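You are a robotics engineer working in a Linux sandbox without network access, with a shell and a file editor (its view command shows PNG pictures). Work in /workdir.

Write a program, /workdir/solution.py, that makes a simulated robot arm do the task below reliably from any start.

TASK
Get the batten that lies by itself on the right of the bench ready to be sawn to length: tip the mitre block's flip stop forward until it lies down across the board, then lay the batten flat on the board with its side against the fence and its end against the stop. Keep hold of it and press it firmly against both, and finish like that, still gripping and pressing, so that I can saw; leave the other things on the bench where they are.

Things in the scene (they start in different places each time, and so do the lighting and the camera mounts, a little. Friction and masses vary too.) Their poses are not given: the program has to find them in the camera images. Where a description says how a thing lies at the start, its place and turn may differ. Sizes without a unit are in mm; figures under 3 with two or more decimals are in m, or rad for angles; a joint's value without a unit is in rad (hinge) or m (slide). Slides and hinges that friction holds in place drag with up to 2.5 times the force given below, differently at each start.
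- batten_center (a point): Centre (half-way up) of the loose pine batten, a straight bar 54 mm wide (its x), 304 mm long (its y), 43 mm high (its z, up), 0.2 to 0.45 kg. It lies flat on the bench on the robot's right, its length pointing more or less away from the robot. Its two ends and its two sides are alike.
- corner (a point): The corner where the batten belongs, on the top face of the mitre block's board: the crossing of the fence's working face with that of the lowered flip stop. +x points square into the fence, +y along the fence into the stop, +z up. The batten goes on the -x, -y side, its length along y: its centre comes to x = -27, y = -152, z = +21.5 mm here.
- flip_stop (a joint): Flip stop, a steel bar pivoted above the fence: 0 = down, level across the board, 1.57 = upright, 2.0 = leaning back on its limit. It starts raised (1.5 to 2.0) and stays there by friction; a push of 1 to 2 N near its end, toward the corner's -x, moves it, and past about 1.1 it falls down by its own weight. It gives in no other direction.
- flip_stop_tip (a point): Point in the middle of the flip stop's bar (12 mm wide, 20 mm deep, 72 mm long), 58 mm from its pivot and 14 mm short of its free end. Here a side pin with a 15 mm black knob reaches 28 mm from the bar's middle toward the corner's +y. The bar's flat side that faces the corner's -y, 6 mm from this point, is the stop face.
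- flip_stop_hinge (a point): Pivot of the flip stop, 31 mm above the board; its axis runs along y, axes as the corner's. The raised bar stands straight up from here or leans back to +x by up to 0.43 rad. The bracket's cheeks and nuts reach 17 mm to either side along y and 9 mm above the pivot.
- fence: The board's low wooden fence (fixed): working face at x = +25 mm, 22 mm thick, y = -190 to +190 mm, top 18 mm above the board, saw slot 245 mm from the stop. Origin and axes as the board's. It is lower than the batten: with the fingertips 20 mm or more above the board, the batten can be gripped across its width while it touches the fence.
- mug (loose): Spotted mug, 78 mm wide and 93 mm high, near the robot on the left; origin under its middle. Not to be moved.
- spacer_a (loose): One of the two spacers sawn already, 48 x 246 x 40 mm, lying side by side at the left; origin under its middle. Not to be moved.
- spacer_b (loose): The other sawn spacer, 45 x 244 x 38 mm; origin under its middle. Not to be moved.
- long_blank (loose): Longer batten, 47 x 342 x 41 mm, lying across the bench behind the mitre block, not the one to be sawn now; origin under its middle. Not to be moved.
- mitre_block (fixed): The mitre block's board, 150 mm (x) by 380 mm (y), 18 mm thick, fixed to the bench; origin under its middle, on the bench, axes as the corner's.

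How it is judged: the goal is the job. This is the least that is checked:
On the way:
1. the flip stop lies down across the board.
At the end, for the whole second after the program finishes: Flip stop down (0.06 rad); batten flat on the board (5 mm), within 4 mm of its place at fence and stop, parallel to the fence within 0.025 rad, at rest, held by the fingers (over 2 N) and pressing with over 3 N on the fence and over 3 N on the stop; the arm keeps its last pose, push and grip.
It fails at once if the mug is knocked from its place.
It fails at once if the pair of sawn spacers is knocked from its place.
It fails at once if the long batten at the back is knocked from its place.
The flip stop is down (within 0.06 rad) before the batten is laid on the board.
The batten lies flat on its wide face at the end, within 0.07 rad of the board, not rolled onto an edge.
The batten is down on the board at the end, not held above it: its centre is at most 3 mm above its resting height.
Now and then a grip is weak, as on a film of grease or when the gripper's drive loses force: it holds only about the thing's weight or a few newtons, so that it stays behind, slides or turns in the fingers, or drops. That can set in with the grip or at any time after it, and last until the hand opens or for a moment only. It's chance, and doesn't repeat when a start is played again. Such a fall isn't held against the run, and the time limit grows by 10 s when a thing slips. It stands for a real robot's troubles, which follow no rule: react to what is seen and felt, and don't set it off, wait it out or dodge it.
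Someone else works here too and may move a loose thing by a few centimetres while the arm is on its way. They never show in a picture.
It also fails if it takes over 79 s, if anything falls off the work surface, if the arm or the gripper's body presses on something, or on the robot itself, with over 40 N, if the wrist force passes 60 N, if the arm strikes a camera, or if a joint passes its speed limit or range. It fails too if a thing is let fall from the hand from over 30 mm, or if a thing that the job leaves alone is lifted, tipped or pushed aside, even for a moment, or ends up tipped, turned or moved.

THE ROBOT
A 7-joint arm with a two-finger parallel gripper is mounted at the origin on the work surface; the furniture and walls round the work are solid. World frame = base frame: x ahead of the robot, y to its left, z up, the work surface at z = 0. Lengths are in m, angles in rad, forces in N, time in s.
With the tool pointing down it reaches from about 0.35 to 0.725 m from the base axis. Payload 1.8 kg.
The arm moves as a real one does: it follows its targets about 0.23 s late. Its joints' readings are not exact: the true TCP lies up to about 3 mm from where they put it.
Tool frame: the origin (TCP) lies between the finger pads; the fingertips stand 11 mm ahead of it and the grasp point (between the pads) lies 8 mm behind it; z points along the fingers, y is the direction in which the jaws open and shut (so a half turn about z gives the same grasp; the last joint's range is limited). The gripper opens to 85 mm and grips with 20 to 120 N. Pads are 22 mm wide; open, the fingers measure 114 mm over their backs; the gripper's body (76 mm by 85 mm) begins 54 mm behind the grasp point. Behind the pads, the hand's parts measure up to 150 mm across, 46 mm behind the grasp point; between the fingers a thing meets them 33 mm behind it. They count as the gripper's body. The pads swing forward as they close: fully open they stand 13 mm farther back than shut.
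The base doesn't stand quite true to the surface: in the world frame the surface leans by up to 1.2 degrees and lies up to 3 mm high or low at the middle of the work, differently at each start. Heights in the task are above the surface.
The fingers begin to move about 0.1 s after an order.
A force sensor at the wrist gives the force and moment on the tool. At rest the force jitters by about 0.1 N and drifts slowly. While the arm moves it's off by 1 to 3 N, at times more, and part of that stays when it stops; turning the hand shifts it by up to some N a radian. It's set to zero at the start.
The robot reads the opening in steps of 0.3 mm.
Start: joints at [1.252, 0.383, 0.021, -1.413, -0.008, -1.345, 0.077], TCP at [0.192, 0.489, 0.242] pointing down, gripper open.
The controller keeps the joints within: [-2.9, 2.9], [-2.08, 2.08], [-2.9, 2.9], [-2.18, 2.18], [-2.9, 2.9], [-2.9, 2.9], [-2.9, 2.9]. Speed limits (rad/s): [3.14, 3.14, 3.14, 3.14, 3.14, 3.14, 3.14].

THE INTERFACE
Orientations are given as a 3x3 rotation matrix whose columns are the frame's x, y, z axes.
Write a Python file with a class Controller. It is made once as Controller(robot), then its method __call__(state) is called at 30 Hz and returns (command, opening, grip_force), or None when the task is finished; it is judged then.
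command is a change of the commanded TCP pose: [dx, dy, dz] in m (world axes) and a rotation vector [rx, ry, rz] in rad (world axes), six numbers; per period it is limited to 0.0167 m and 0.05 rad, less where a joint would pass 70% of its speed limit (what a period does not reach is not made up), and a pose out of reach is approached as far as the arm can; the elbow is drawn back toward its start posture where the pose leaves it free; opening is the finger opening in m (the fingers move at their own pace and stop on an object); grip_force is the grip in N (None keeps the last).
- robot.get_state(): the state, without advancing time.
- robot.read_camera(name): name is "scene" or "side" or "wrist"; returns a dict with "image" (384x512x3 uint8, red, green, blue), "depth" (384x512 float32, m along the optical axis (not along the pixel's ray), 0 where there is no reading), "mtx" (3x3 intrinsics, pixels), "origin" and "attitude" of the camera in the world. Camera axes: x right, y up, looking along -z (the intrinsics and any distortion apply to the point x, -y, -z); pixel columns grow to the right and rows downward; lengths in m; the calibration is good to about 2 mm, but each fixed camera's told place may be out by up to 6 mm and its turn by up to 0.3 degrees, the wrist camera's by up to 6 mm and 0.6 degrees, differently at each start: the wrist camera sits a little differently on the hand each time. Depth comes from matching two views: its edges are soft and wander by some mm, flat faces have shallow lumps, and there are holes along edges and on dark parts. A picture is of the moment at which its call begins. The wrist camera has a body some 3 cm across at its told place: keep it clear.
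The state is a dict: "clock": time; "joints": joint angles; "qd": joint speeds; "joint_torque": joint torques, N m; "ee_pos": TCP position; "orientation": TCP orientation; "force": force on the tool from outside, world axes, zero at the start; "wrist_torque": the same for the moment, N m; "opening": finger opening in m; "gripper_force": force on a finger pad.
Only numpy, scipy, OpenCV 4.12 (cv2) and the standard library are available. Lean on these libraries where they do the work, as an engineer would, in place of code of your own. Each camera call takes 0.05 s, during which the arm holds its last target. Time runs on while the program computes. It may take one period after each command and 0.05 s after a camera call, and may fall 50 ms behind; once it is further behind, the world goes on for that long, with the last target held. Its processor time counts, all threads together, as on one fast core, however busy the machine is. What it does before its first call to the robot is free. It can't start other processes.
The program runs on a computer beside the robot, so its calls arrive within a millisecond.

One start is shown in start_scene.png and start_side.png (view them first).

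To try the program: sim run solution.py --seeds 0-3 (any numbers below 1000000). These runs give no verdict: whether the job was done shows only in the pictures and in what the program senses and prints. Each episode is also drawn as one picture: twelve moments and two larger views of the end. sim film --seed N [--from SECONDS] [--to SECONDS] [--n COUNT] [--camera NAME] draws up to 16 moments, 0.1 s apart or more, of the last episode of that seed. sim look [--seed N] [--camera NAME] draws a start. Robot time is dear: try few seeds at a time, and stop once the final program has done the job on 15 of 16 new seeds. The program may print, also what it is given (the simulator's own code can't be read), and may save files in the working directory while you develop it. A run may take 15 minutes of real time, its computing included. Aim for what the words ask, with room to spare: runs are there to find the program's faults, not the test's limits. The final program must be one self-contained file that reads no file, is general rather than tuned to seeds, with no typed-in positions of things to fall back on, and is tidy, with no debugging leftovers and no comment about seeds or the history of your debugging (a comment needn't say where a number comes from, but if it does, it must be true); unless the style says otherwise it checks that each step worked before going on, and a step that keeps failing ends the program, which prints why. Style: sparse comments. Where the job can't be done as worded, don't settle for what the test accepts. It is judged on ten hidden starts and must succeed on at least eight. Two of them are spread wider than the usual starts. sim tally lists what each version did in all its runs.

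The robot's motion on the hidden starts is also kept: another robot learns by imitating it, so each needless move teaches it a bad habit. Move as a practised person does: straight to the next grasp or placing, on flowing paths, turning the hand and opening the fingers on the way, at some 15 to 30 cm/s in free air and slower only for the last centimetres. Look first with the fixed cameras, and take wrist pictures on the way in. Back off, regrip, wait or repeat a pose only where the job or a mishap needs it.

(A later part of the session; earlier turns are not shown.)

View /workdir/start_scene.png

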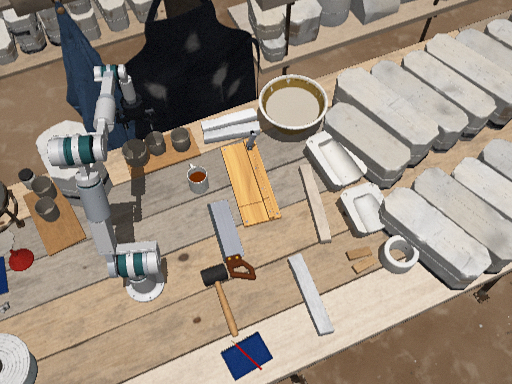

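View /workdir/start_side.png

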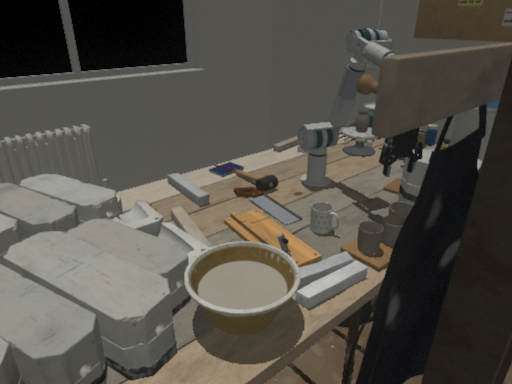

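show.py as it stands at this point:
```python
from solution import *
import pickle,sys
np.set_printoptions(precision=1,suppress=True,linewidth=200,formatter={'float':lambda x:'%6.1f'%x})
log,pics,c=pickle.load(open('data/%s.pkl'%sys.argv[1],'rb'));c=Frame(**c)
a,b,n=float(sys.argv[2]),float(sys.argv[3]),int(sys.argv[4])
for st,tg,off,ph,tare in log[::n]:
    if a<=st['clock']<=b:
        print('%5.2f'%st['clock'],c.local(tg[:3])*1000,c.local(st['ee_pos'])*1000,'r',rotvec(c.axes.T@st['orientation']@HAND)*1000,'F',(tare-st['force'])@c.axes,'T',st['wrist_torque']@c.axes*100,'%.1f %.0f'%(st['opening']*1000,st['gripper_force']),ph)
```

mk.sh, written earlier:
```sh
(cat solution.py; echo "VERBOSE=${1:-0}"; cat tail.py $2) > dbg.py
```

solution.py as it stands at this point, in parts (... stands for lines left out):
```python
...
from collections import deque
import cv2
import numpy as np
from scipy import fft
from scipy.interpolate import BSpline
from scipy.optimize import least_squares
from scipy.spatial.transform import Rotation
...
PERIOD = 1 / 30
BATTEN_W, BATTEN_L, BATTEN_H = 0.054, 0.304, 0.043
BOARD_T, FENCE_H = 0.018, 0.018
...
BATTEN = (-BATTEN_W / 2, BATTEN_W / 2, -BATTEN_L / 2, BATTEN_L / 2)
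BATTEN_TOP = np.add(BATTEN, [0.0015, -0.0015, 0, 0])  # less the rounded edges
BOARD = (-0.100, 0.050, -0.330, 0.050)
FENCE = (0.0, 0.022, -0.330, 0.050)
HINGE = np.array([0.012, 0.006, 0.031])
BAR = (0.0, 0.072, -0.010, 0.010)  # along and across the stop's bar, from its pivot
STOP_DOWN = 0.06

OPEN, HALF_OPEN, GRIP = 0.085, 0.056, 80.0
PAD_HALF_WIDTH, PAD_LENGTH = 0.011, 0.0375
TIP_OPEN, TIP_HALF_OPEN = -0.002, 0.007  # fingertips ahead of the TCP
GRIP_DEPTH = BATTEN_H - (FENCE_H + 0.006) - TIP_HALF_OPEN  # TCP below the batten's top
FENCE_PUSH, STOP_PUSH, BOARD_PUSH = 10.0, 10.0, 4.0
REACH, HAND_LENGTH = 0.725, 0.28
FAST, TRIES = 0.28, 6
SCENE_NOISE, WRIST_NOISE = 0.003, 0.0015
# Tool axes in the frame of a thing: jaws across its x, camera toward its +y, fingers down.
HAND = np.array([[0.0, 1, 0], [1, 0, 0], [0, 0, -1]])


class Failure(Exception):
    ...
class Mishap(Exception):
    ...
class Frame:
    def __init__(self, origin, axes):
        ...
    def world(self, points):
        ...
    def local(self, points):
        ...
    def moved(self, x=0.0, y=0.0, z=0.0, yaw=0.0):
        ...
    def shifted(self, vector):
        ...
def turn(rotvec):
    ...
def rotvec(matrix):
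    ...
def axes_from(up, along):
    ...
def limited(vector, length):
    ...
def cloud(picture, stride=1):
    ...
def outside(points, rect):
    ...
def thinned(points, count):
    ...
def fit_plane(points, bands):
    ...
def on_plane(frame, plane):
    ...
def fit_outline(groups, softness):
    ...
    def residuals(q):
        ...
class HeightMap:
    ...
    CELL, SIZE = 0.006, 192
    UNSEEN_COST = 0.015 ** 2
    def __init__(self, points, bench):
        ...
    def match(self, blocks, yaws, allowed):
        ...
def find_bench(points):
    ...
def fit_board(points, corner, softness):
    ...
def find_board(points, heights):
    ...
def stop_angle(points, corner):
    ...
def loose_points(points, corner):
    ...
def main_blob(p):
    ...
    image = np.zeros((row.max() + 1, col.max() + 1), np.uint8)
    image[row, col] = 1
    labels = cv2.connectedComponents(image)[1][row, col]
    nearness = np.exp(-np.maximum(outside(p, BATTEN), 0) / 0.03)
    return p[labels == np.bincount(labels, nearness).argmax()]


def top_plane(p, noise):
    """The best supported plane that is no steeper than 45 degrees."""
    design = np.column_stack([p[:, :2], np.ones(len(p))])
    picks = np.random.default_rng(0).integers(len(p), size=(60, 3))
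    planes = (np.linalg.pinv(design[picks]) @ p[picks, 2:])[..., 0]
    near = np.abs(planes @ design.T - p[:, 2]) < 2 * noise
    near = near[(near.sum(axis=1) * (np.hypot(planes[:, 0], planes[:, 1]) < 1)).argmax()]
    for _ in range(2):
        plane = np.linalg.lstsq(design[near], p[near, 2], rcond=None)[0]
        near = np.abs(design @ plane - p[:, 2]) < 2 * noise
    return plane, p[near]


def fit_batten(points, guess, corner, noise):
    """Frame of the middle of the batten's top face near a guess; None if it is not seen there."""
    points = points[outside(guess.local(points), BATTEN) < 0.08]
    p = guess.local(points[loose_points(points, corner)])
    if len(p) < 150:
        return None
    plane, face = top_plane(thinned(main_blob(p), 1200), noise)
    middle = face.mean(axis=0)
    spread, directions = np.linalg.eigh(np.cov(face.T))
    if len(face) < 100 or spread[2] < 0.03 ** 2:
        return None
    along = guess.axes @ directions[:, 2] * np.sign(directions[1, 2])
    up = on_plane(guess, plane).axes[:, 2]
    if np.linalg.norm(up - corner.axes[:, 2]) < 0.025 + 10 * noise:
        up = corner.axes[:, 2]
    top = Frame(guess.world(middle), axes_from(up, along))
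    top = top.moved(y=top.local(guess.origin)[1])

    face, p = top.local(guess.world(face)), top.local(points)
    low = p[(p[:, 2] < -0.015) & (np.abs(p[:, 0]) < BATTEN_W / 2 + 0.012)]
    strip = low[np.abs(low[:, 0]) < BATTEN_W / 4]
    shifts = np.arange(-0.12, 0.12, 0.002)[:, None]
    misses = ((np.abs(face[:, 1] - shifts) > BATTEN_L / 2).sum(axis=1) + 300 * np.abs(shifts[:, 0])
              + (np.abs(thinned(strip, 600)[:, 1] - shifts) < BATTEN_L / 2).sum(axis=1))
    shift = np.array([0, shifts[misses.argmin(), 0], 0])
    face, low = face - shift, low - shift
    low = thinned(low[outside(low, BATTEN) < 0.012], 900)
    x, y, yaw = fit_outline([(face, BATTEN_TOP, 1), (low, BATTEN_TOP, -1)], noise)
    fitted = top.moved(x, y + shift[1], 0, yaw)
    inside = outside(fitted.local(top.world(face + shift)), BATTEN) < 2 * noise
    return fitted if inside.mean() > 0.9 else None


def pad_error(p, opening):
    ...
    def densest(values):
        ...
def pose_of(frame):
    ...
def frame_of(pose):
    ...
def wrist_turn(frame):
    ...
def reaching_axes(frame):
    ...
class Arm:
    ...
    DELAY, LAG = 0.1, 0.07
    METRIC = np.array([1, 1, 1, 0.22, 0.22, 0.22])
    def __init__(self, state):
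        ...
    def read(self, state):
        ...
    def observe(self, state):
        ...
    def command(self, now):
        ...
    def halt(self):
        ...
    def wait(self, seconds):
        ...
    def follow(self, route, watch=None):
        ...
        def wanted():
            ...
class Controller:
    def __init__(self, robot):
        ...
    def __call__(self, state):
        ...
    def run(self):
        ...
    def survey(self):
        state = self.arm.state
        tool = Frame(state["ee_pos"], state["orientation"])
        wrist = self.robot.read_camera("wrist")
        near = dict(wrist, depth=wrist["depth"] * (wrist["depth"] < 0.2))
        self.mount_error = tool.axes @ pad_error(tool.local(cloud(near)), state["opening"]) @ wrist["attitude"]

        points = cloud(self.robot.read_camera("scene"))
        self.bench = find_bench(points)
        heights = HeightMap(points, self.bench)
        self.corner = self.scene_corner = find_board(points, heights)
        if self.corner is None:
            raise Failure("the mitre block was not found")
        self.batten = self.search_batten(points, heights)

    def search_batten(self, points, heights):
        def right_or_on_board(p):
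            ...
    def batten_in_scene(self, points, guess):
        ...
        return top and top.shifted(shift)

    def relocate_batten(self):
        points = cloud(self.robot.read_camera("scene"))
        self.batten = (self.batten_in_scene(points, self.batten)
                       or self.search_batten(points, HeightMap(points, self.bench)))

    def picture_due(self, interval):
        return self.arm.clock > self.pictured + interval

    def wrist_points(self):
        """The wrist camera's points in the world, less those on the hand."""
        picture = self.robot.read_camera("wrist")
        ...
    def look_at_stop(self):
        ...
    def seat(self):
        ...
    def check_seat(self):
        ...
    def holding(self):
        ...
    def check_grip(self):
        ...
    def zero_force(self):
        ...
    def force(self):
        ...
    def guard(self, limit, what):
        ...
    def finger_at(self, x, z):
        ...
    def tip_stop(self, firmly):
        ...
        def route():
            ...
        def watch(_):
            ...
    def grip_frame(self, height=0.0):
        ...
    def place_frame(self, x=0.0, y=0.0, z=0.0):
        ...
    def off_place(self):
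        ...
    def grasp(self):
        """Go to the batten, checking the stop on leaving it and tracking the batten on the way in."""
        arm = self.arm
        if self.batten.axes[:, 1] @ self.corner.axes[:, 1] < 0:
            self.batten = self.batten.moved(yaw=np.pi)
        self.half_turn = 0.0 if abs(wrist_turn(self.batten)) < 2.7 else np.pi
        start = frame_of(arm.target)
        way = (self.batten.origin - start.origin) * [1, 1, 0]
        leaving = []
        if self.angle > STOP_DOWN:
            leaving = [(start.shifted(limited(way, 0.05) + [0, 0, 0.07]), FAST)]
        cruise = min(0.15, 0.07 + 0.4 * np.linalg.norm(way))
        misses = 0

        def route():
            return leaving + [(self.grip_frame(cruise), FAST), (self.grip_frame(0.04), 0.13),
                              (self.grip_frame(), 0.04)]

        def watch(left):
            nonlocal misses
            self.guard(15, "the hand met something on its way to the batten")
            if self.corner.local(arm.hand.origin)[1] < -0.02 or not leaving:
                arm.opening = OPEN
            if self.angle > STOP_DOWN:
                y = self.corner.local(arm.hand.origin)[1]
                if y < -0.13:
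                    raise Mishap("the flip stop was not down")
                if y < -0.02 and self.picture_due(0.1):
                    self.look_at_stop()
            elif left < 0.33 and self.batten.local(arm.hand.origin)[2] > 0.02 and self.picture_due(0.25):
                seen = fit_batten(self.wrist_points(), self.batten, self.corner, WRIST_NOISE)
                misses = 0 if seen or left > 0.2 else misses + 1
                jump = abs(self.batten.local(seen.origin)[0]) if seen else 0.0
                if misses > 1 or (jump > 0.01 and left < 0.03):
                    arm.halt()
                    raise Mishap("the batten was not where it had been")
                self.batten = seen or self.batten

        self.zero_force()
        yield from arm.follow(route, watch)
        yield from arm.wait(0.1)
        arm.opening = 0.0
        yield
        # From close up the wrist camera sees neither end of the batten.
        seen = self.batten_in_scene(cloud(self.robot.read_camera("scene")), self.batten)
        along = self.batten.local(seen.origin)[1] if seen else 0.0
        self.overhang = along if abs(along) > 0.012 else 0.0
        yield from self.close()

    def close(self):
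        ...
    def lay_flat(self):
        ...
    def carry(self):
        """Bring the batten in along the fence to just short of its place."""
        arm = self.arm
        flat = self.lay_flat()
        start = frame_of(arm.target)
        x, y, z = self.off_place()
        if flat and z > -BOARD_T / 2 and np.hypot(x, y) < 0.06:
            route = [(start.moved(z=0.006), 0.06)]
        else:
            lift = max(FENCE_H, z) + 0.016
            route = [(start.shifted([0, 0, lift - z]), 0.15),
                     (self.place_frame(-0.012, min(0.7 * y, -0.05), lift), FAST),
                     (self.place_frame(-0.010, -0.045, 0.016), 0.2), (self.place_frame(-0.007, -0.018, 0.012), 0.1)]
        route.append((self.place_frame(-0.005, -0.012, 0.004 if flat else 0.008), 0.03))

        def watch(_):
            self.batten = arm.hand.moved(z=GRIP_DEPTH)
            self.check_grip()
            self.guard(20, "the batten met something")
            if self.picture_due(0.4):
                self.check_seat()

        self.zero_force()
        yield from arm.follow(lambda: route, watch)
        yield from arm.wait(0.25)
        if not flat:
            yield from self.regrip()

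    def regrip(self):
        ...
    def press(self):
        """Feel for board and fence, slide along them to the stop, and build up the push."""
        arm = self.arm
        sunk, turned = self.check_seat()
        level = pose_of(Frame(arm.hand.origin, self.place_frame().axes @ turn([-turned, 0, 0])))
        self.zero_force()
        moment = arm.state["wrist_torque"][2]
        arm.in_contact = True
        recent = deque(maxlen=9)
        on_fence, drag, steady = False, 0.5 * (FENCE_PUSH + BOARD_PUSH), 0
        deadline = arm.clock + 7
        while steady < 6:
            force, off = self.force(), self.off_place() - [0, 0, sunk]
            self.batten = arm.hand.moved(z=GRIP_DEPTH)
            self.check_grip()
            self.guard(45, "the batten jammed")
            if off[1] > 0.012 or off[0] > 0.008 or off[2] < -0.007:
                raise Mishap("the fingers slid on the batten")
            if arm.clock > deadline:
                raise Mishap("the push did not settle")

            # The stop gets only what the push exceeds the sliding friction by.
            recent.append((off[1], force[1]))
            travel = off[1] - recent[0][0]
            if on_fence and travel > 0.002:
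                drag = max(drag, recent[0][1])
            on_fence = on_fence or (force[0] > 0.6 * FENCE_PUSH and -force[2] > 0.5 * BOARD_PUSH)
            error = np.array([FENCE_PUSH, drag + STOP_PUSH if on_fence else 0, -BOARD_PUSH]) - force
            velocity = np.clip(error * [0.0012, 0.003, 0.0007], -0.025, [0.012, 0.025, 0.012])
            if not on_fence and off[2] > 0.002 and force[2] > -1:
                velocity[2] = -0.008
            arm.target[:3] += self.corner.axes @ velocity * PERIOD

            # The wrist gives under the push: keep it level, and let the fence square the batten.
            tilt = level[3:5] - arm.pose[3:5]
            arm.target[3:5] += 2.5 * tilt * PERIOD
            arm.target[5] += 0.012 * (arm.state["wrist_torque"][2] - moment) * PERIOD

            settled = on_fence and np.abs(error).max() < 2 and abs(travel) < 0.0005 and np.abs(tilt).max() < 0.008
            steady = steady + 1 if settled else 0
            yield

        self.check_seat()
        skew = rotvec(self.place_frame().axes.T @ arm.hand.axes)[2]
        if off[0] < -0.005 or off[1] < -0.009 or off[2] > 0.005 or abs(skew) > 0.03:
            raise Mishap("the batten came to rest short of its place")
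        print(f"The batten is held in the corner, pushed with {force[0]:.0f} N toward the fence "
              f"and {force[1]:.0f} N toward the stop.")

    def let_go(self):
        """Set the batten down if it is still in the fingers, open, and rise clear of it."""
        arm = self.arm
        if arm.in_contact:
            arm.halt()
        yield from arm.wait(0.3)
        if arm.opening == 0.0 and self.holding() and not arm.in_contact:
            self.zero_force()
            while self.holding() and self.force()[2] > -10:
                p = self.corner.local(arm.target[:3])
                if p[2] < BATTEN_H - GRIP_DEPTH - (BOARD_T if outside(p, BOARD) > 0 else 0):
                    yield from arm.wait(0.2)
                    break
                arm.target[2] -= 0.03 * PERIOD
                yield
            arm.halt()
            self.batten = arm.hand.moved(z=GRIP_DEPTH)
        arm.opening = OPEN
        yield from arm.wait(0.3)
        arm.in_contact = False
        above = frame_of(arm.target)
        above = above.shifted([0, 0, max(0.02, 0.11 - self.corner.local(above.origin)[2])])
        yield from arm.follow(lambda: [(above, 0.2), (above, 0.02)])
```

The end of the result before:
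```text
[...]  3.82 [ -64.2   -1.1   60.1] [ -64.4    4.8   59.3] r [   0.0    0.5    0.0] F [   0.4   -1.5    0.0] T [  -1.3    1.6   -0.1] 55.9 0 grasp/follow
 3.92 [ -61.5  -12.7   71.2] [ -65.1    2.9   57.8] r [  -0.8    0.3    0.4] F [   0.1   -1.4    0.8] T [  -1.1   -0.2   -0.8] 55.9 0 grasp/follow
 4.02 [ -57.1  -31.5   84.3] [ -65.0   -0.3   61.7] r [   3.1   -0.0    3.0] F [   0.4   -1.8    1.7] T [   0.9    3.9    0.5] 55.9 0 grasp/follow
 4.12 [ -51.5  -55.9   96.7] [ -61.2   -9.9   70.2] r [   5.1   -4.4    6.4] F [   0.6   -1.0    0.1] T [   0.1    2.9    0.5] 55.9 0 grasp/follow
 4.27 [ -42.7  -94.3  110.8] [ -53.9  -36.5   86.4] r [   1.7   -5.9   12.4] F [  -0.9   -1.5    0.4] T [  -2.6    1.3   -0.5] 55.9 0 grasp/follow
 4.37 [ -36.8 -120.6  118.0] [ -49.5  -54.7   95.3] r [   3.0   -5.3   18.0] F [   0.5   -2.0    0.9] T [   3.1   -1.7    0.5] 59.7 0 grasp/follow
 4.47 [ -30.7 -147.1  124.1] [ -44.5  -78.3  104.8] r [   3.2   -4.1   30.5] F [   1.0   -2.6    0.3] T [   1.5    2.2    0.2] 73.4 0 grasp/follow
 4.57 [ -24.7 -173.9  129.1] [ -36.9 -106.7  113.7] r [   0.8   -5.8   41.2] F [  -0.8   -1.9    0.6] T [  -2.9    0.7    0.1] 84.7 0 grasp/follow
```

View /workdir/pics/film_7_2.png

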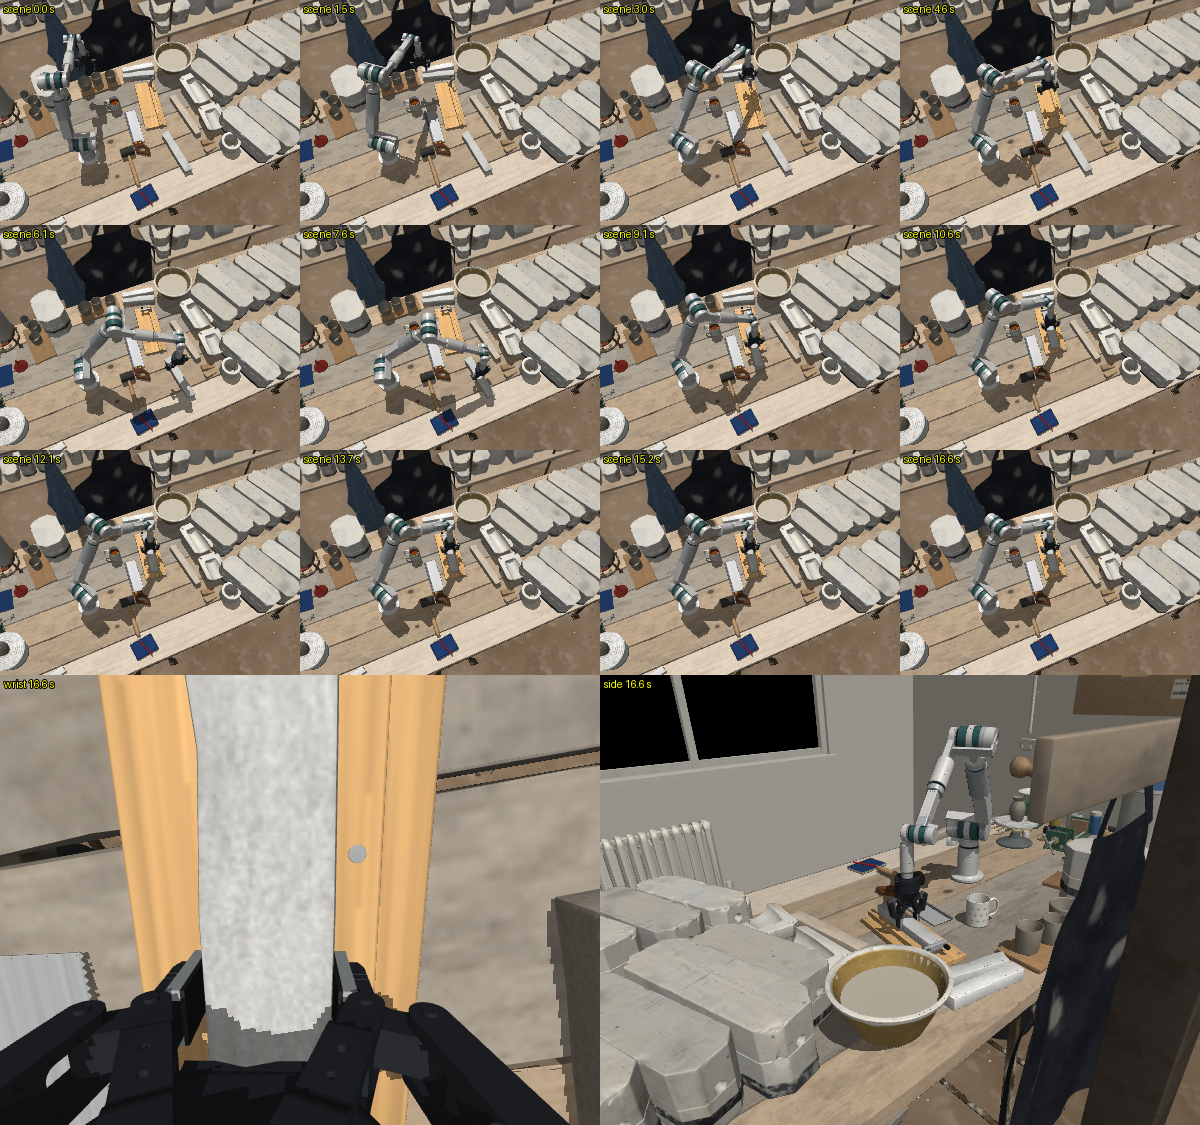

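```bash
cd /workdir; python3 - <<'E'
s=open('solution.py').read()
a=s.index("        recent = deque(maxlen=9)");b=s.index("        self.check_seat()\n        skew")
s=s[:a]+'''        recent = deque(maxlen=9)
        on_fence, steady = False, 0
        deadline = arm.clock + 7
        while steady < 5:
            force, off = self.force(), self.off_place() - [0, 0, sunk]
            self.batten = arm.hand.moved(z=GRIP_DEPTH)
            self.check_grip()
            self.guard(45, "the batten jammed")
            if off[0] > 0.008 or off[1] > 0.013 or off[2] < -0.007:
                raise Mishap("the fingers slid on the batten")
            if arm.clock > deadline:
                raise Mishap("the push did not settle")

            error = PUSH - force
            on_fence = on_fence or force[0] > 0.4 * PUSH[0]
            velocity = np.clip(error * [0.001, 0.004, 0.0006], -0.03, [0.012, 0.035 if on_fence else 0.012, 0.012])
            if off[2] > 0.001 and force[2] > -1 and not on_fence:
                velocity[2] = -0.008
            arm.target[:3] += self.corner.axes @ velocity * PERIOD

            # The wrist gives under the push: keep it level, and let the fence square the batten.
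            tilt = level[3:5] - arm.pose[3:5]
            lean = self.corner.axes[:2, 0] * WRIST_GIVE * velocity[1] * (force[1] > 2)
            arm.target[3:5] += (2.5 * tilt + lean) * PERIOD
            arm.target[5] += 0.012 * (arm.state["wrist_torque"][2] - moment) * PERIOD

            recent.append(off)
            settled = (np.all(np.abs(error) < [3, 2.5, 2.5]) and np.abs(tilt).max() < 0.008
                       and np.abs(off - recent[0]).max() < 0.0005)
            steady = steady + 1 if settled else 0
            yield

'''+s[b:]
s=s.replace("FENCE_PUSH, STOP_PUSH, BOARD_PUSH = 10.0, 10.0, 4.0\n","PUSH = np.array([13.0, 17.0, -4.0])  # on fence, stop and board, with room for friction\nWRIST_GIVE = 1.0  # rad that the hand tilts per metre of push along the fence\n")
s=s.replace('''        points = cloud(self.robot.read_camera("scene"))''','''        points = self.scene_points()''').replace('cloud(self.robot.read_camera("scene"))','self.scene_points()')
s=s.replace('''    def picture_due(''','''    def scene_points(self):
        points = cloud(self.robot.read_camera("scene"))
        return points[(outside(points, WORKSPACE) < 0) & (np.abs(points[:, 2]) < 0.15)]

    def picture_due(''')
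s=s.replace("REACH, HAND_LENGTH","WORKSPACE = (0.05, 0.95, -0.6, 0.6)\nREACH, HAND_LENGTH",1)
s=s.replace('''        above = frame_of(arm.target)
        above = above.shifted([0, 0, max(0.02, 0.11 - self.corner.local(above.origin)[2])])
        yield from arm.follow(lambda: [(above, 0.2), (above, 0.02)])
''','''        start = frame_of(arm.target)
        rise = np.array([0, 0, max(0.02, 0.13 - self.corner.local(start.origin)[2])])
        lookout = start.moved(y=0.04).shifted(rise)  # from here the wrist camera sees the batten's end
        yield from arm.follow(lambda: [(start.shifted(0.7 * rise), 0.2), (lookout, 0.1)])
        yield from arm.wait(0.1)
''')
s=s.replace("elif left < 0.33 and","elif left < 0.3 and")
open('solution.py','w').write(s)
E
sh mk.sh 0; sim run dbg.py --seeds 3-6
```

```text
seed 3: ran (14.82 s, 0.47 s of it while the program computed)
  peaks (forces smoothed over 0.04 s; joint_speed as a share of its limit): {'wrist_N': 23.06, 'joint_speed': 0.24}; upsets: ['batten was moved 25 mm at 5.0 s']
  printed:
      0.00 survey (array([ 0.5882,  0.2731,  0.0136,  0.0041, -0.0217,  0.0401]), array([ 0.5271, -0.2377,  0.0357,  0.0366, -0.0848, -0.0048])) (465 ms)
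      1.62 look_at_stop ('1.58', array([0.5865, 0.2717, 0.0189, 0.0361])) (31 ms)
      1.84 look_at_stop ('1.58', array([0.5867, 0.272 , 0.0192, 0.0369])) (20 ms)
      2.06 look_at_stop ('1.58', array([0.5867, 0.2715, 0.0193, 0.0363])) (22 ms)
      2.27 look_at_stop ('1.68', array([0.5865, 0.2713, 0.0196, 0.0306])) (33 ms)
      2.49 look_at_stop ('1.54', array([0.5864, 0.2713, 0.0197, 0.0326])) (19 ms)
      4.17 look_at_stop ('0.00', array([0.5864, 0.2719, 0.0194, 0.0372])) (17 ms)
       batten None
       batten (array([-13.4,  14.8,   4.9]), array([-32.,  63.,  25.]))
      6.88 batten_in_scene [16.4 -2.2  5.6] (16 ms)
    The batten is held in the corner, pushed with 14 N toward the fence and 17 N toward the stop.
    END 12.24
    FINAL F [13.5 17.4 -2.9] Tz -0.07 hand [ -27.1 -150.8   30.4] rot [-5. -2. -6.] grip 89 52.5 mount [ 0.5 -0.7  4.4] corner [ 0.5865  0.2716  0.0194  0.0041 -0.0217  0.0362]
    log r977
seed 4: ran (15.17 s, 0.22 s of it while the program computed)
  peaks (forces smoothed over 0.04 s; joint_speed as a share of its limit): {'wrist_N': 26.24, 'joint_speed': 0.26}
  printed:
      0.00 survey (array([ 0.6175,  0.3075,  0.022 , -0.0024,  0.0126, -0.1751]), array([ 0.6038, -0.2161,  0.0497, -0.0151, -0.0659, -0.021 ])) (384 ms)
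      1.65 look_at_stop ('1.82', array([ 0.6246,  0.308 ,  0.0199, -0.1605])) (20 ms)
      1.87 look_at_stop ('1.82', array([ 0.6243,  0.3074,  0.02  , -0.1598])) (18 ms)
      2.08 look_at_stop ('1.82', array([ 0.6242,  0.3072,  0.0202, -0.1593])) (37 ms)
      2.30 look_at_stop ('1.82', array([ 0.624 ,  0.3066,  0.0203, -0.1596])) (29 ms)
      2.52 look_at_stop ('1.82', array([ 0.6237,  0.3062,  0.0204, -0.1602])) (19 ms)
      4.37 look_at_stop ('-0.02', array([ 0.6238,  0.308 ,  0.0202, -0.1515])) (36 ms)
       batten None
       batten None
       batten (array([ 9.3, -8.2, -3.8]), array([12., 79., 31.]))
      7.18 batten_in_scene [2.3 5.1 3.2] (9 ms)
    The batten is held in the corner, pushed with 16 N toward the fence and 16 N toward the stop.
    END 12.75
    FINAL F [15.3 16.3 -4.8] Tz 0.00 hand [ -28.6 -148.1   30.3] rot [-3. -3. -5.] grip 89 52.5 mount [ 0.2  2.  -2.7] corner [ 0.6241  0.3073  0.0202 -0.0024  0.0126 -0.1597]
    log r1604
seed 5: ran (15.71 s, 0.34 s of it while the program computed)
  peaks (forces smoothed over 0.04 s; joint_speed as a share of its limit): {'wrist_N': 26.06, 'joint_speed': 0.21}
  printed:
      0.00 survey (array([ 0.6055,  0.2849,  0.0201,  0.0176,  0.0008, -0.0797]), array([ 0.5094, -0.2391,  0.0354,  0.0176,  0.0008, -0.7036])) (537 ms)
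      1.71 look_at_stop ('1.54', array([ 0.6073,  0.2822,  0.0212, -0.0852])) (20 ms)
      1.93 look_at_stop ('1.56', array([ 0.6075,  0.2823,  0.0211, -0.0911])) (25 ms)
      2.14 look_at_stop ('1.54', array([ 0.6073,  0.2823,  0.0211, -0.0884])) (126 ms)
      2.36 look_at_stop ('1.56', array([ 0.6071,  0.2822,  0.0211, -0.089 ])) (24 ms)
      2.58 look_at_stop ('1.56', array([ 0.6074,  0.2823,  0.021 , -0.0885])) (16 ms)
      4.29 look_at_stop ('0.00', array([ 0.6072,  0.283 ,  0.0212, -0.0821])) (33 ms)
       batten None
       batten None
       batten (array([-0.1, -9.5,  1.6]), array([-0., -0., -5.]))
      7.12 batten_in_scene [ 5.7  6.6 -0.2] (8 ms)
    The batten is held in the corner, pushed with 15 N toward the fence and 17 N toward the stop.
    END 13.29
    FINAL F [14.4 16.6 -4. ] Tz 0.08 hand [ -27.  -150.5   30.5] rot [  1.  -3. -13.] grip 89 52.5 mount [1.7 4.4 0.4] corner [ 0.6073  0.2823  0.0211  0.0176  0.0008 -0.0885]
    log r1355
seed 6: ran (15.14 s, 0.16 s of it while the program computed)
  peaks (forces smoothed over 0.04 s; joint_speed as a share of its limit): {'wrist_N': 27.7, 'joint_speed': 0.29}
  printed:
      0.00 survey (array([ 0.5707,  0.3515,  0.0239,  0.0063,  0.0127, -0.0632]), array([ 0.465 , -0.1765,  0.0466,  0.0063,  0.0127,  0.0375])) (541 ms)
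      1.39 look_at_stop ('2.02', array([ 0.566 ,  0.3461,  0.0215, -0.0414])) (18 ms)
      1.61 look_at_stop ('2.02', array([ 0.5659,  0.3457,  0.0217, -0.0453])) (30 ms)
      1.82 look_at_stop ('2.02', array([ 0.5662,  0.3454,  0.0217, -0.0415])) (19 ms)
      2.04 look_at_stop ('2.02', array([ 0.5659,  0.3451,  0.022 , -0.049 ])) (21 ms)
      2.26 look_at_stop ('2.02', array([ 0.5651,  0.345 ,  0.0221, -0.0429])) (30 ms)
      4.21 look_at_stop ('0.04', array([ 0.5656,  0.3463,  0.0219, -0.0375])) (39 ms)
       batten None
       batten (array([ -6. , -12.6,  -1.2]), array([ 0., -0., 39.]))
      6.96 batten_in_scene [ 0.8  4.1 -2. ] (12 ms)
    The batten is held in the corner, pushed with 15 N toward the fence and 16 N toward the stop.
    END 12.72
    FINAL F [14.5 16.3 -3. ] Tz -0.03 hand [ -28.3 -149.    29.4] rot [ -1.  -6. -13.] grip 89 52.5 mount [ 2.1 -1.6  5.6] corner [ 0.5659  0.3456  0.0218  0.0063  0.0127 -0.0422]
    log r1712
seed 3 drawn, picture: /workdir/pics/film_11_3.png
seed 4 drawn, picture: /workdir/pics/film_11_4.png
seed 5 drawn, picture: /workdir/pics/film_11_5.png
seed 6 drawn, picture: /workdir/pics/film_11_6.png
4 run
```

```bash
cd /workdir; python3 show.py r977 5.6 7.6 3 | cut -c1-200; cat > t6.py <<'E'
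from solution import *
import pickle,sys
out=[]
for n in sys.argv[1:]:
    log,pics,c=pickle.load(open('data/%s.pkl'%n,'rb'));c=Frame(**c)
    w=pics[-1][1];P=c.local(cloud(w));P=P[(P[:,1]>-0.14)&(P[:,1]<-0.04)&(abs(P[:,0])<0.12)]
    sl=lambda m:fit_plane(P[m]-[0,-0.09,np.median(P[m,2])],(0.004,0.003))*1000
    b=(P[:,0]>-0.045)&(P[:,0]<-0.01)&(P[:,2]>0.03);d=(P[:,0]>-0.095)&(P[:,0]<-0.078)&(abs(P[:,2])<0.01)|(P[:,0]>0.032)&(P[:,0]<0.046)&(abs(P[:,2])<0.01)
    print(n,'top-board %.1f'%((np.median(P[b,2])-np.median(P[d,2]))*1000),sl(b).round(),sl(d).round())
    sc=[p for p in pics if p[0]=='scene']
    K=sc[-1][1]['mtx'];q=Frame(sc[-1][1]['origin'],sc[-1][1]['attitude']).local(c.world([0,-0.14,0]));u,v=int(K[0,2]-K[0,0]*q[0]/q[2]),int(K[1,2]+K[0,0]*q[1]/q[2])
    out.append(np.vstack([w['image'],cv2.resize(sc[-1][1]['image'][v-64:v+64,u-64:u+64],(512,512),interpolation=cv2.INTER_CUBIC)])[:,:,::-1])
cv2.imwrite('pics/t.png',np.hstack(out))
E
python3 t6.py r977 r1604 r1355 r1712
```

View /workdir/pics/t.png

```text
 5.66 [ -88.2 -462.1  137.4] [ -85.8 -404.3  144.3] r [  19.4  -35.4  -33.1] F [  -0.2   -0.5   -0.5] T [  -0.2    3.1    1.2] 85.1 0 grasp/follow
 5.81 [ -91.6 -489.3  117.5] [ -88.0 -435.2  141.7] r [   9.6  -19.9  -22.0] F [  -0.2    0.2   -0.3] T [  -3.8    3.2    0.7] 85.1 0 grasp/follow
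 5.91 [ -92.4 -491.1   97.0] [ -89.3 -453.9  136.0] r [   8.4  -13.8  -22.5] F [   0.6   -1.0   -0.6] T [   1.4   -1.1    0.6] 85.1 0 grasp/follow
 6.06 [ -92.5 -489.8   70.1] [ -92.8 -481.9  115.5] r [  -1.0   -5.7  -36.2] F [   1.0    1.9    0.3] T [ -10.2    5.1    0.2] 85.1 0 grasp/follow
 6.16 [ -92.5 -489.0   55.8] [ -89.3 -488.2  101.6] r [  -2.7  -12.1  -36.8] F [  -0.4    1.0   -0.9] T [  -2.4    1.1   -0.2] 85.1 0 grasp/follow
 6.26 [ -92.5 -488.7   43.8] [ -88.3 -488.7   83.6] r [  -1.6  -10.2  -33.6] F [  -0.4   -1.2   -0.2] T [  -2.5    2.8    1.2] 85.1 0 grasp/follow
 6.41 [ -92.6 -488.6   29.2] [ -88.3 -487.7   61.6] r [  -0.1   -7.2  -30.1] F [  -1.4   -1.1   -0.3] T [  -0.1    1.2    0.7] 85.1 0 grasp/follow
 6.51 [ -92.6 -488.6   22.0] [ -89.4 -487.9   47.8] r [   0.6   -4.2  -30.7] F [  -0.2    0.1   -0.4] T [  -1.1    1.4    0.9] 85.1 0 grasp/follow
 6.61 [ -92.6 -488.6   16.1] [ -90.6 -487.9   35.9] r [   1.8   -1.8  -31.6] F [  -0.8   -0.5   -0.5] T [  -0.1    0.8    0.1] 85.1 0 grasp/follow
 6.71 [ -92.6 -488.6   12.0] [ -91.3 -488.0   26.6] r [   2.3   -0.4  -32.3] F [  -0.3   -0.6    0.3] T [  -0.9    0.9    0.4] 85.1 0 grasp/follow
 6.81 [ -92.6 -488.6   12.0] [ -92.0 -488.3   19.4] r [   2.1    0.5  -33.3] F [  -0.5   -0.4    0.0] T [  -2.1    1.2    1.4] 85.1 0 grasp/wait
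 7.01 [ -92.6 -488.6   12.0] [ -92.5 -488.5   12.7] r [   1.5    1.0  -34.4] F [  -0.5    0.1    0.1] T [  -1.1    0.7    0.5] 77.2 0 grasp/close
 7.11 [ -92.6 -488.6   12.0] [ -92.6 -488.5   11.6] r [   1.3    0.9  -34.8] F [  -0.4    0.1   -0.2] T [  -1.2    1.1    0.0] 63.5 0 grasp/close
 7.21 [ -92.6 -488.6   12.8] [ -92.3 -488.8   11.7] r [  -0.3   -1.0  -33.3] F [   0.0    0.0    0.0] T [  -0.1   -5.5    1.2] 52.5 90 carry/follow
 7.36 [ -91.6 -487.3   27.3] [ -92.3 -488.8   11.7] r [  -0.5    0.7  -33.4] F [  -0.7   -1.0   -8.9] T [  17.1    1.0   -0.1] 52.5 90 carry/follow
 7.46 [ -89.0 -482.9   41.6] [ -93.4 -487.9   12.0] r [   2.1    4.0  -35.4] F [  -0.5    0.4    4.1] T [ -15.7   -9.6    1.1] 52.5 89 carry/follow
 7.56 [ -84.1 -473.9   53.8] [ -97.7 -484.4   18.2] r [  10.0   17.2  -39.9] F [   1.3   -0.6    4.6] T [   5.0   18.4   -0.4] 52.5 89 carry/follow
r977 top-board 42.9 [ 24. -18.   0.] [-3. -1. -0.]
r1604 top-board 43.4 [ 35. -16.   0.] [ 2. -4.  0.]
r1355 top-board 43.3 [ 32. -18.   0.] [ 5. -0.  0.]
r1712 top-board 43.0 [ 32. -22.   0.] [-2. -6. -0.]
```

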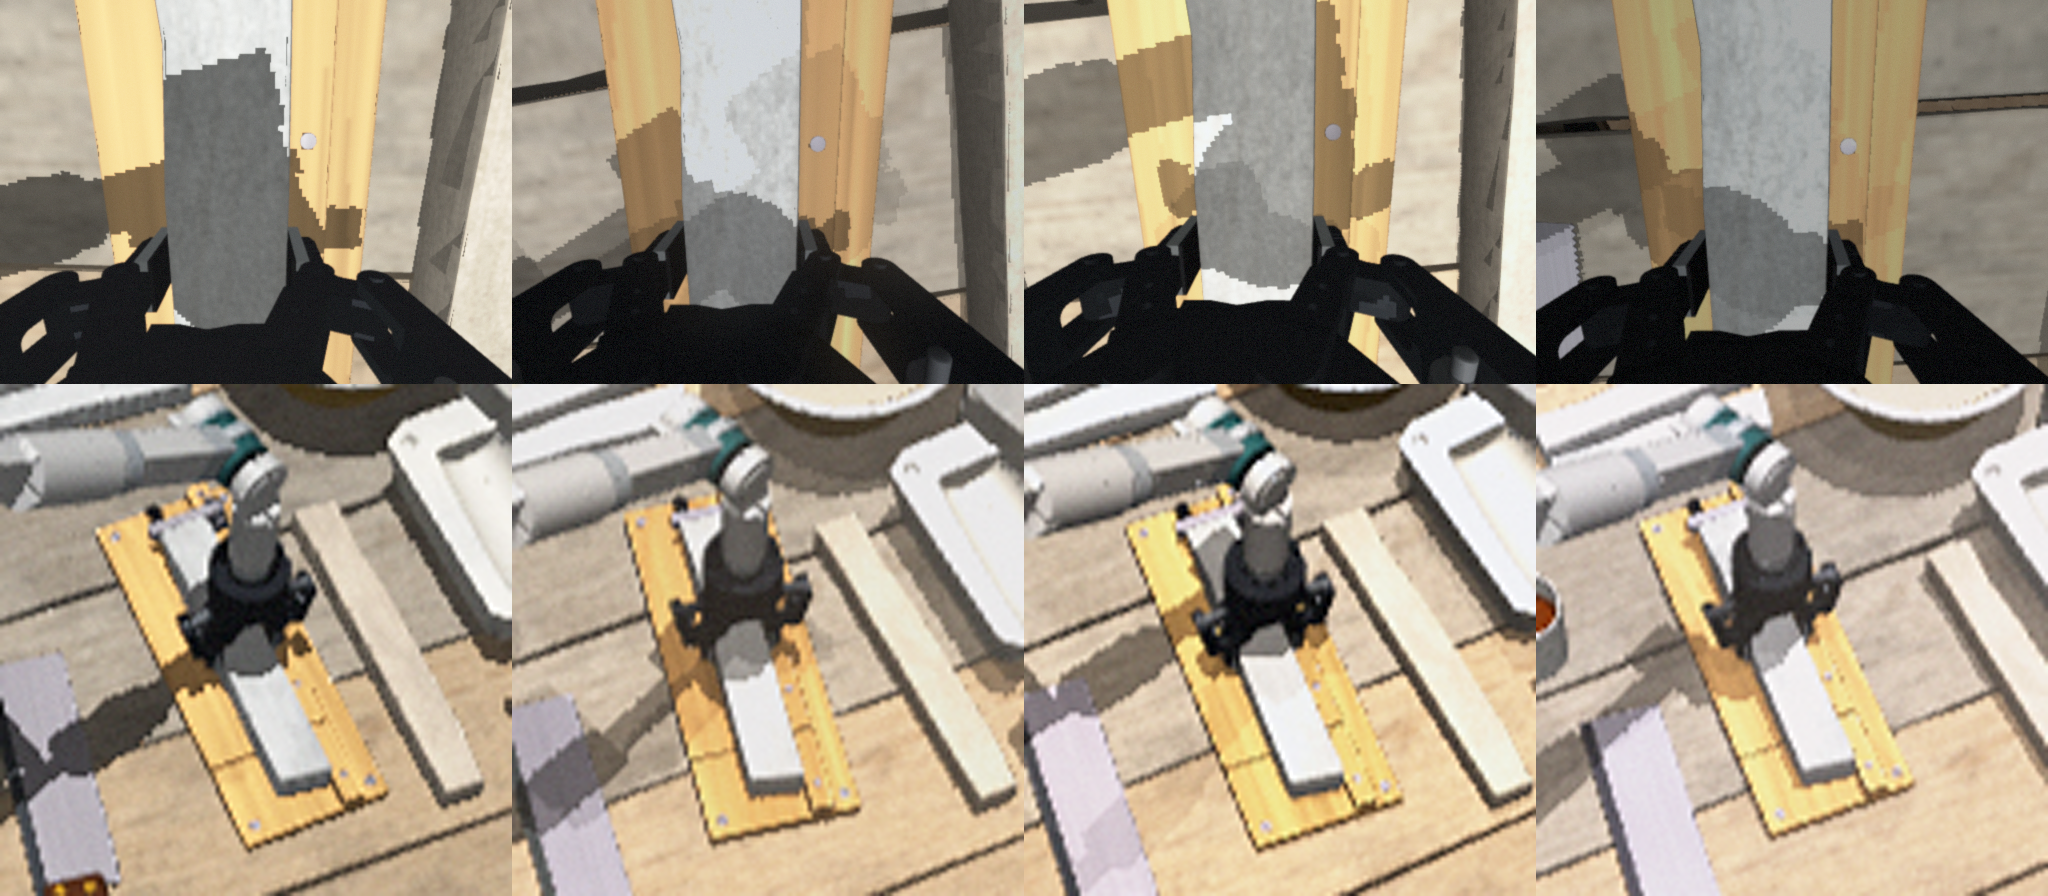

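```bash
cd /workdir; python3 - <<'E'
s=open('solution.py').read()
a=s.index("def top_plane");b=s.index("    face, p = top.local(guess")
s=s[:a]+'''def top_plane(p, noise):
    """The best supported plane and its points: level if that fits about as well, else up to 45 degrees."""
    design = np.column_stack([p[:, :2], np.ones(len(p))])
    picks = np.random.default_rng(0).integers(len(p), size=(60, 3))
    planes = (np.linalg.pinv(design[picks]) @ p[picks, 2:])[..., 0]
    near = np.abs(planes @ design.T - p[:, 2]) < 2 * noise
    near = near[(near.sum(axis=1) * (np.hypot(planes[:, 0], planes[:, 1]) < 1)).argmax()]
    for _ in range(2):
        plane = np.linalg.lstsq(design[near], p[near, 2], rcond=None)[0]
        near = np.abs(design @ plane - p[:, 2]) < 2 * noise
    height = np.median(p[near, 2])
    level = np.abs(p[:, 2] - height) < 2 * noise
    if level.sum() > 0.85 * near.sum():
        return np.array([0, 0, height]), p[level]
    return plane, p[near]


def fit_batten(points, guess, corner, noise):
    """Frame of the middle of the batten's top face near a guess; None if it is not seen there."""
    guess = Frame(guess.origin, axes_from(corner.axes[:, 2], guess.axes[:, 1]))
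    points = points[outside(guess.local(points), BATTEN) < 0.08]
    p = guess.local(points[loose_points(points, corner)])
    if len(p) < 150:
        return None
    plane, face = top_plane(thinned(main_blob(p), 1200), noise)
    if len(face) < 100:
        return None
    spread, directions = np.linalg.eigh(np.cov(face.T))
    if spread[2] < 0.03 ** 2:
        return None
    along = guess.axes @ directions[:, 2] * np.sign(directions[1, 2])
    top = Frame(guess.world(face.mean(axis=0)), axes_from(on_plane(guess, plane).axes[:, 2], along))
    top = top.moved(y=top.local(guess.origin)[1])

'''+s[b:]
open('solution.py','w').write(s)
E
cat > t7.py <<'E'
import sys,pickle,glob,numpy as np
src=open('solution.py').read()
np.set_printoptions(precision=1,suppress=True,linewidth=200)
for low in ('-0.015','-0.028'):
  print(low);G={};exec(src.replace('p[:, 2] < -0.015','p[:, 2] < '+low),G);globals().update({k:v for k,v in G.items() if k[0]!='_'})
  for f in sorted(glob.glob('data/r*')):
    log,pics,c=pickle.load(open(f,'rb'));c=Frame(**c)
    sc=[p for p in pics if p[0]=='scene']
    P=cloud(sc[0][1]);H=HeightMap(P,find_bench(P));cs=find_board(P,H)
    st=[l[0] for l in log if l[0]['gripper_force']>60][0];true=Frame(st['ee_pos'],st['orientation']@HAND).moved(z=GRIP_DEPTH)
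    sh=c.origin-cs.origin;r=[]
    for s in sc[:2]:
        b=fit_batten(cloud(s[1]),true.shifted(-sh),cs,0.003);r+=[b and (true.local(b.origin+sh)*1000,rotvec(true.axes.T@b.axes)*1000)]
    print(f,c.local(cs.origin)*1000,*r[0],'|',*r[1])
E
python3 t7.py
```

```text
-0.015
data/r1170.pkl [-4.1 12.   0.2] [-13.5  14.7  -2.6] [ -1.7  -3.8 -20.6] | [ 2.8  3.5 -2.5] [ -1.7  -3.8 -21.9]
data/r1285.pkl [-0.1  6.3  3.7] [-5.5  4.3  0.2] [  0.2  -2.2 -23.6] | [-5.2  5.4  2.2] [  0.2  -2.2 -22.4]
data/r1355.pkl [-2.   2.5 -1.1] [ 3.7  6.  -0.2] [ 0.9 -1.9  8.1] | [1.3 5.7 1.9] [ 0.9 -1.9 24.9]
data/r1604.pkl [-6.5 -0.8  1.7] [0.  2.1 1.6] [ -1.1  -2.7 -32.7] | [1.3 2.6 3.3] [ -1.1  -2.7 -38. ]
data/r1712.pkl [4.5 6.1 2.1] [2.2 1.8 0.5] [ -3.1  -5.4 -23.2] | [ 0.7  1.9 -0.7] [ -3.1  -5.4 -13. ]
data/r1734.pkl [5.  2.9 3.9] [0.1 6.9 0.3] [ -1.8  -4.  -24.6] | [ 0.7  6.3 -0.1] [ -1.8  -4.  -16.6]
data/r977.pkl [ 1.6  1.4 -5.6] [ 15.6 -16.6   1.1] [ 1.7  0.5 -8. ] | [ 2.4  2.4 -0.2] [  1.7   0.5 -24.7]
-0.028
data/r1170.pkl [-4.1 12.   0.2] [-13.8  14.2  -2.6] [ -1.6  -3.8 -23.1] | [ 2.1  3.3 -2.5] [ -1.7  -3.8 -20. ]
data/r1285.pkl [-0.1  6.3  3.7] [-5.4  4.5  0.2] [  0.2  -2.2 -28.8] | [-6.7  4.8  2.2] [  0.1  -2.2 -13.5]
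data/r1355.pkl [-2.   2.5 -1.1] [ 3.5  5.7 -0.2] [ 0.9 -1.9  5.7] | [-0.2  4.9  1.9] [ 0.8 -1.9 39.4]
data/r1604.pkl [-6.5 -0.8  1.7] [-0.5  4.1  1.6] [ -1.1  -2.7 -34. ] | [0.5 4.  3.3] [ -1.1  -2.7 -40.7]
data/r1712.pkl [4.5 6.1 2.1] [2.  2.2 0.5] [ -3.1  -5.4 -26.9] | [-0.9  1.6 -0.7] [-3.1 -5.4 -4.8]
data/r1734.pkl [5.  2.9 3.9] [-0.4  8.   0.3] [ -1.8  -4.1 -29. ] | [ 0.   6.8 -0.1] [ -1.8  -4.  -16.8]
data/r977.pkl [ 1.6  1.4 -5.6] [ 15.  -17.2   1.1] [ 1.7  0.5 -8.1] | [ 0.6  1.7 -0.2] [  1.7   0.5 -13.6]
```

```bash
cd /workdir; sed -i 's/if abs(along) > 0.012 else/if abs(along) > 0.014 else/' solution.py; cat > inj.py <<'E'

Dbg=Controller
class Controller(Dbg):
    """loosen the fingers, hidden from the program, until it opens the hand itself"""
    on=None
    def __call__(s,st):
        if s.on is None and s.log and MODE[0] in s.log[-1][3] and s.corner.local(st['ee_pos'])[1]>MODE[1]: s.on=True;print('  inject at %.2f'%st['clock'],s.corner.local(st['ee_pos']))
        if s.on and s.arm.opening>0: s.on=False
        if s.on and MODE[2] and s.present(st): st=dict(st,opening=0.0525,gripper_force=89.)
        out=super().__call__(st)
        if s.on and out is not None and s.arm.opening==0: return out[0],0.0555,out[2]
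        return out
    def present(s,st): return True
E
for m in "A:('carry',-0.40,0):7" "B:('press',-0.158,1):8" "C:('carry',-0.9,1):9"; do IFS=: read n mode seed <<< "$m"; sh mk.sh 0 inj.py; echo "MODE=$mode" >> dbg.py; cp dbg.py dbg$n.py; sim run dbg$n.py --seeds $seed | grep -v look_at_stop; done
```

```text
seed 7: ran (20.41 s, 0.07 s of it while the program computed)
  peaks (forces smoothed over 0.04 s; joint_speed as a share of its limit): {'wrist_N': 29.79, 'joint_speed': 0.3}
  printed:
      0.00 survey (array([ 0.5598,  0.3314,  0.0227,  0.018 , -0.0082, -0.1138]), array([ 0.576 , -0.1853,  0.0383,  0.018 , -0.0082,  0.073 ])) (241 ms)
       batten None
       batten (array([  7.7, -11.4,   3.6]), array([ 0.,  0., 35.]))
      6.61 batten_in_scene [-0.5  5.6 -0.8] (8 ms)
      inject at 8.18 [-0.0203 -0.3997  0.0635]
    At 8.4 s the grip was weak.
      10.32 batten_in_scene [ -0.1 -48.3 -18.7] (16 ms)
      10.32 relocate_batten (array([-0.0386, -0.3482,  0.0421]), array([0.1003, 0.0041, 0.0464])) (41 ms)
       batten (array([ 1.3, -8.9, -1. ]), array([ -7., -29.,  42.]))
      11.78 batten_in_scene [10.5  6.5 -0.1] (12 ms)
    The batten is held in the corner, pushed with 14 N toward the fence and 17 N toward the stop.
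    END 17.99
    FINAL F [13.4 17.4 -2.8] Tz -0.08 hand [ -29.1 -150.    32.1] rot [ -1.  -0. -18.] grip 89 52.1 mount [-1.5 -0.7  2.8] corner [ 0.5617  0.327   0.026   0.018  -0.0082 -0.1011]
    log r976
seed 7 drawn, picture: /workdir/pics/film_12_7.png
1 run
seed 8: ran (27.22 s, 0.33 s of it while the program computed)
  peaks (forces smoothed over 0.04 s; joint_speed as a share of its limit): {'wrist_N': 26.31, 'joint_speed': 0.24}; upsets: ['batten was moved 16 mm at 5.9 s']
  printed:
      0.00 survey (array([ 0.5487,  0.3456,  0.0193, -0.0033,  0.003 ,  0.1068]), array([ 0.5391, -0.256 ,  0.0458, -0.0033,  0.003 , -0.2062])) (203 ms)
       batten None
       batten (array([-7.3, -9.4, -0.9]), array([-0., -0.,  5.]))
       batten (array([ 5.1, 16.4, -0. ]), array([-0.,  0., -2.]))
      7.10 batten_in_scene [0.8 3.3 2.2] (12 ms)
      inject at 11.57 [-0.027  -0.1579  0.0296]
    At 12.6 s the fingers slid on the batten.
      14.20 batten_in_scene [-2.  -8.7 -0.1] (12 ms)
      14.20 relocate_batten (array([-0.0282, -0.1469,  0.0408]), array([ 0.    ,  0.    , -0.0181])) (367 ms)
      15.63 batten_in_scene [-2.5  0.3  1.2] (12 ms)
    At 18.5 s the fingers slid on the batten.
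      20.00 batten_in_scene [  0.8 -14.5   1.8] (12 ms)
      20.00 relocate_batten (array([-0.0261, -0.1532,  0.0412]), array([ 0.   ,  0.   , -0.035])) (38 ms)
      21.28 batten_in_scene [2.1 4.6 1.1] (12 ms)
    The batten is held in the corner, pushed with 14 N toward the fence and 17 N toward the stop.
    END 24.80
    FINAL F [13.9 16.8 -3. ] Tz -0.32 hand [ -27.2 -151.    29.2] rot [-4. -5. -6.] grip 89 52.5 mount [-1.9 -1.8  2.7] corner [ 0.5388  0.3458  0.0193 -0.0033  0.003   0.1127]
    log r1255
seed 8 drawn, picture: /workdir/pics/film_13_8.png
1 run
seed 9: ran (20.4 s, 0.33 s of it while the program computed)
  peaks (forces smoothed over 0.04 s; joint_speed as a share of its limit): {'wrist_N': 25.38, 'joint_speed': 0.28}; upsets: ['batten was moved 22 mm at 6.0 s']
  printed:
      0.00 survey (array([ 0.5289,  0.3301,  0.021 , -0.002 ,  0.0127,  0.1099]), array([ 0.6056, -0.2921,  0.0465, -0.002 ,  0.0127, -0.2752])) (386 ms)
       batten None
       batten (array([  3.9, -15.4,  -3.5]), array([ 0., -0.,  9.]))
       batten (array([-15.9, -15.9,   0.8]), array([-0., -0., -4.]))
      7.28 batten_in_scene [ 3.1  4.3 -2.4] (12 ms)
      inject at 7.67 [-0.0198 -0.6378  0.0167]
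    At 8.0 s the batten slipped in the fingers.
      10.49 batten_in_scene [ 11.8 -17.  -22.6] (27 ms)
      10.49 relocate_batten (array([-0.0165, -0.634 ,  0.0264]), array([-0.    ,  0.    , -0.3731])) (854 ms)
      11.83 batten_in_scene [ 1.9  4.1 -2.4] (10 ms)
    The batten is held in the corner, pushed with 13 N toward the fence and 17 N toward the stop.
    END 17.98
    FINAL F [13.3 16.1 -4.5] Tz 0.03 hand [ -28.8 -151.7   33.1] rot [  1.  -2. -15.] grip 89 52.5 mount [ 2.6 -0.9  2.9] corner [ 0.5308  0.3198  0.0153 -0.002   0.0127  0.1153]
    log r1483
seed 9 drawn, picture: /workdir/pics/film_14_9.png
1 run
```

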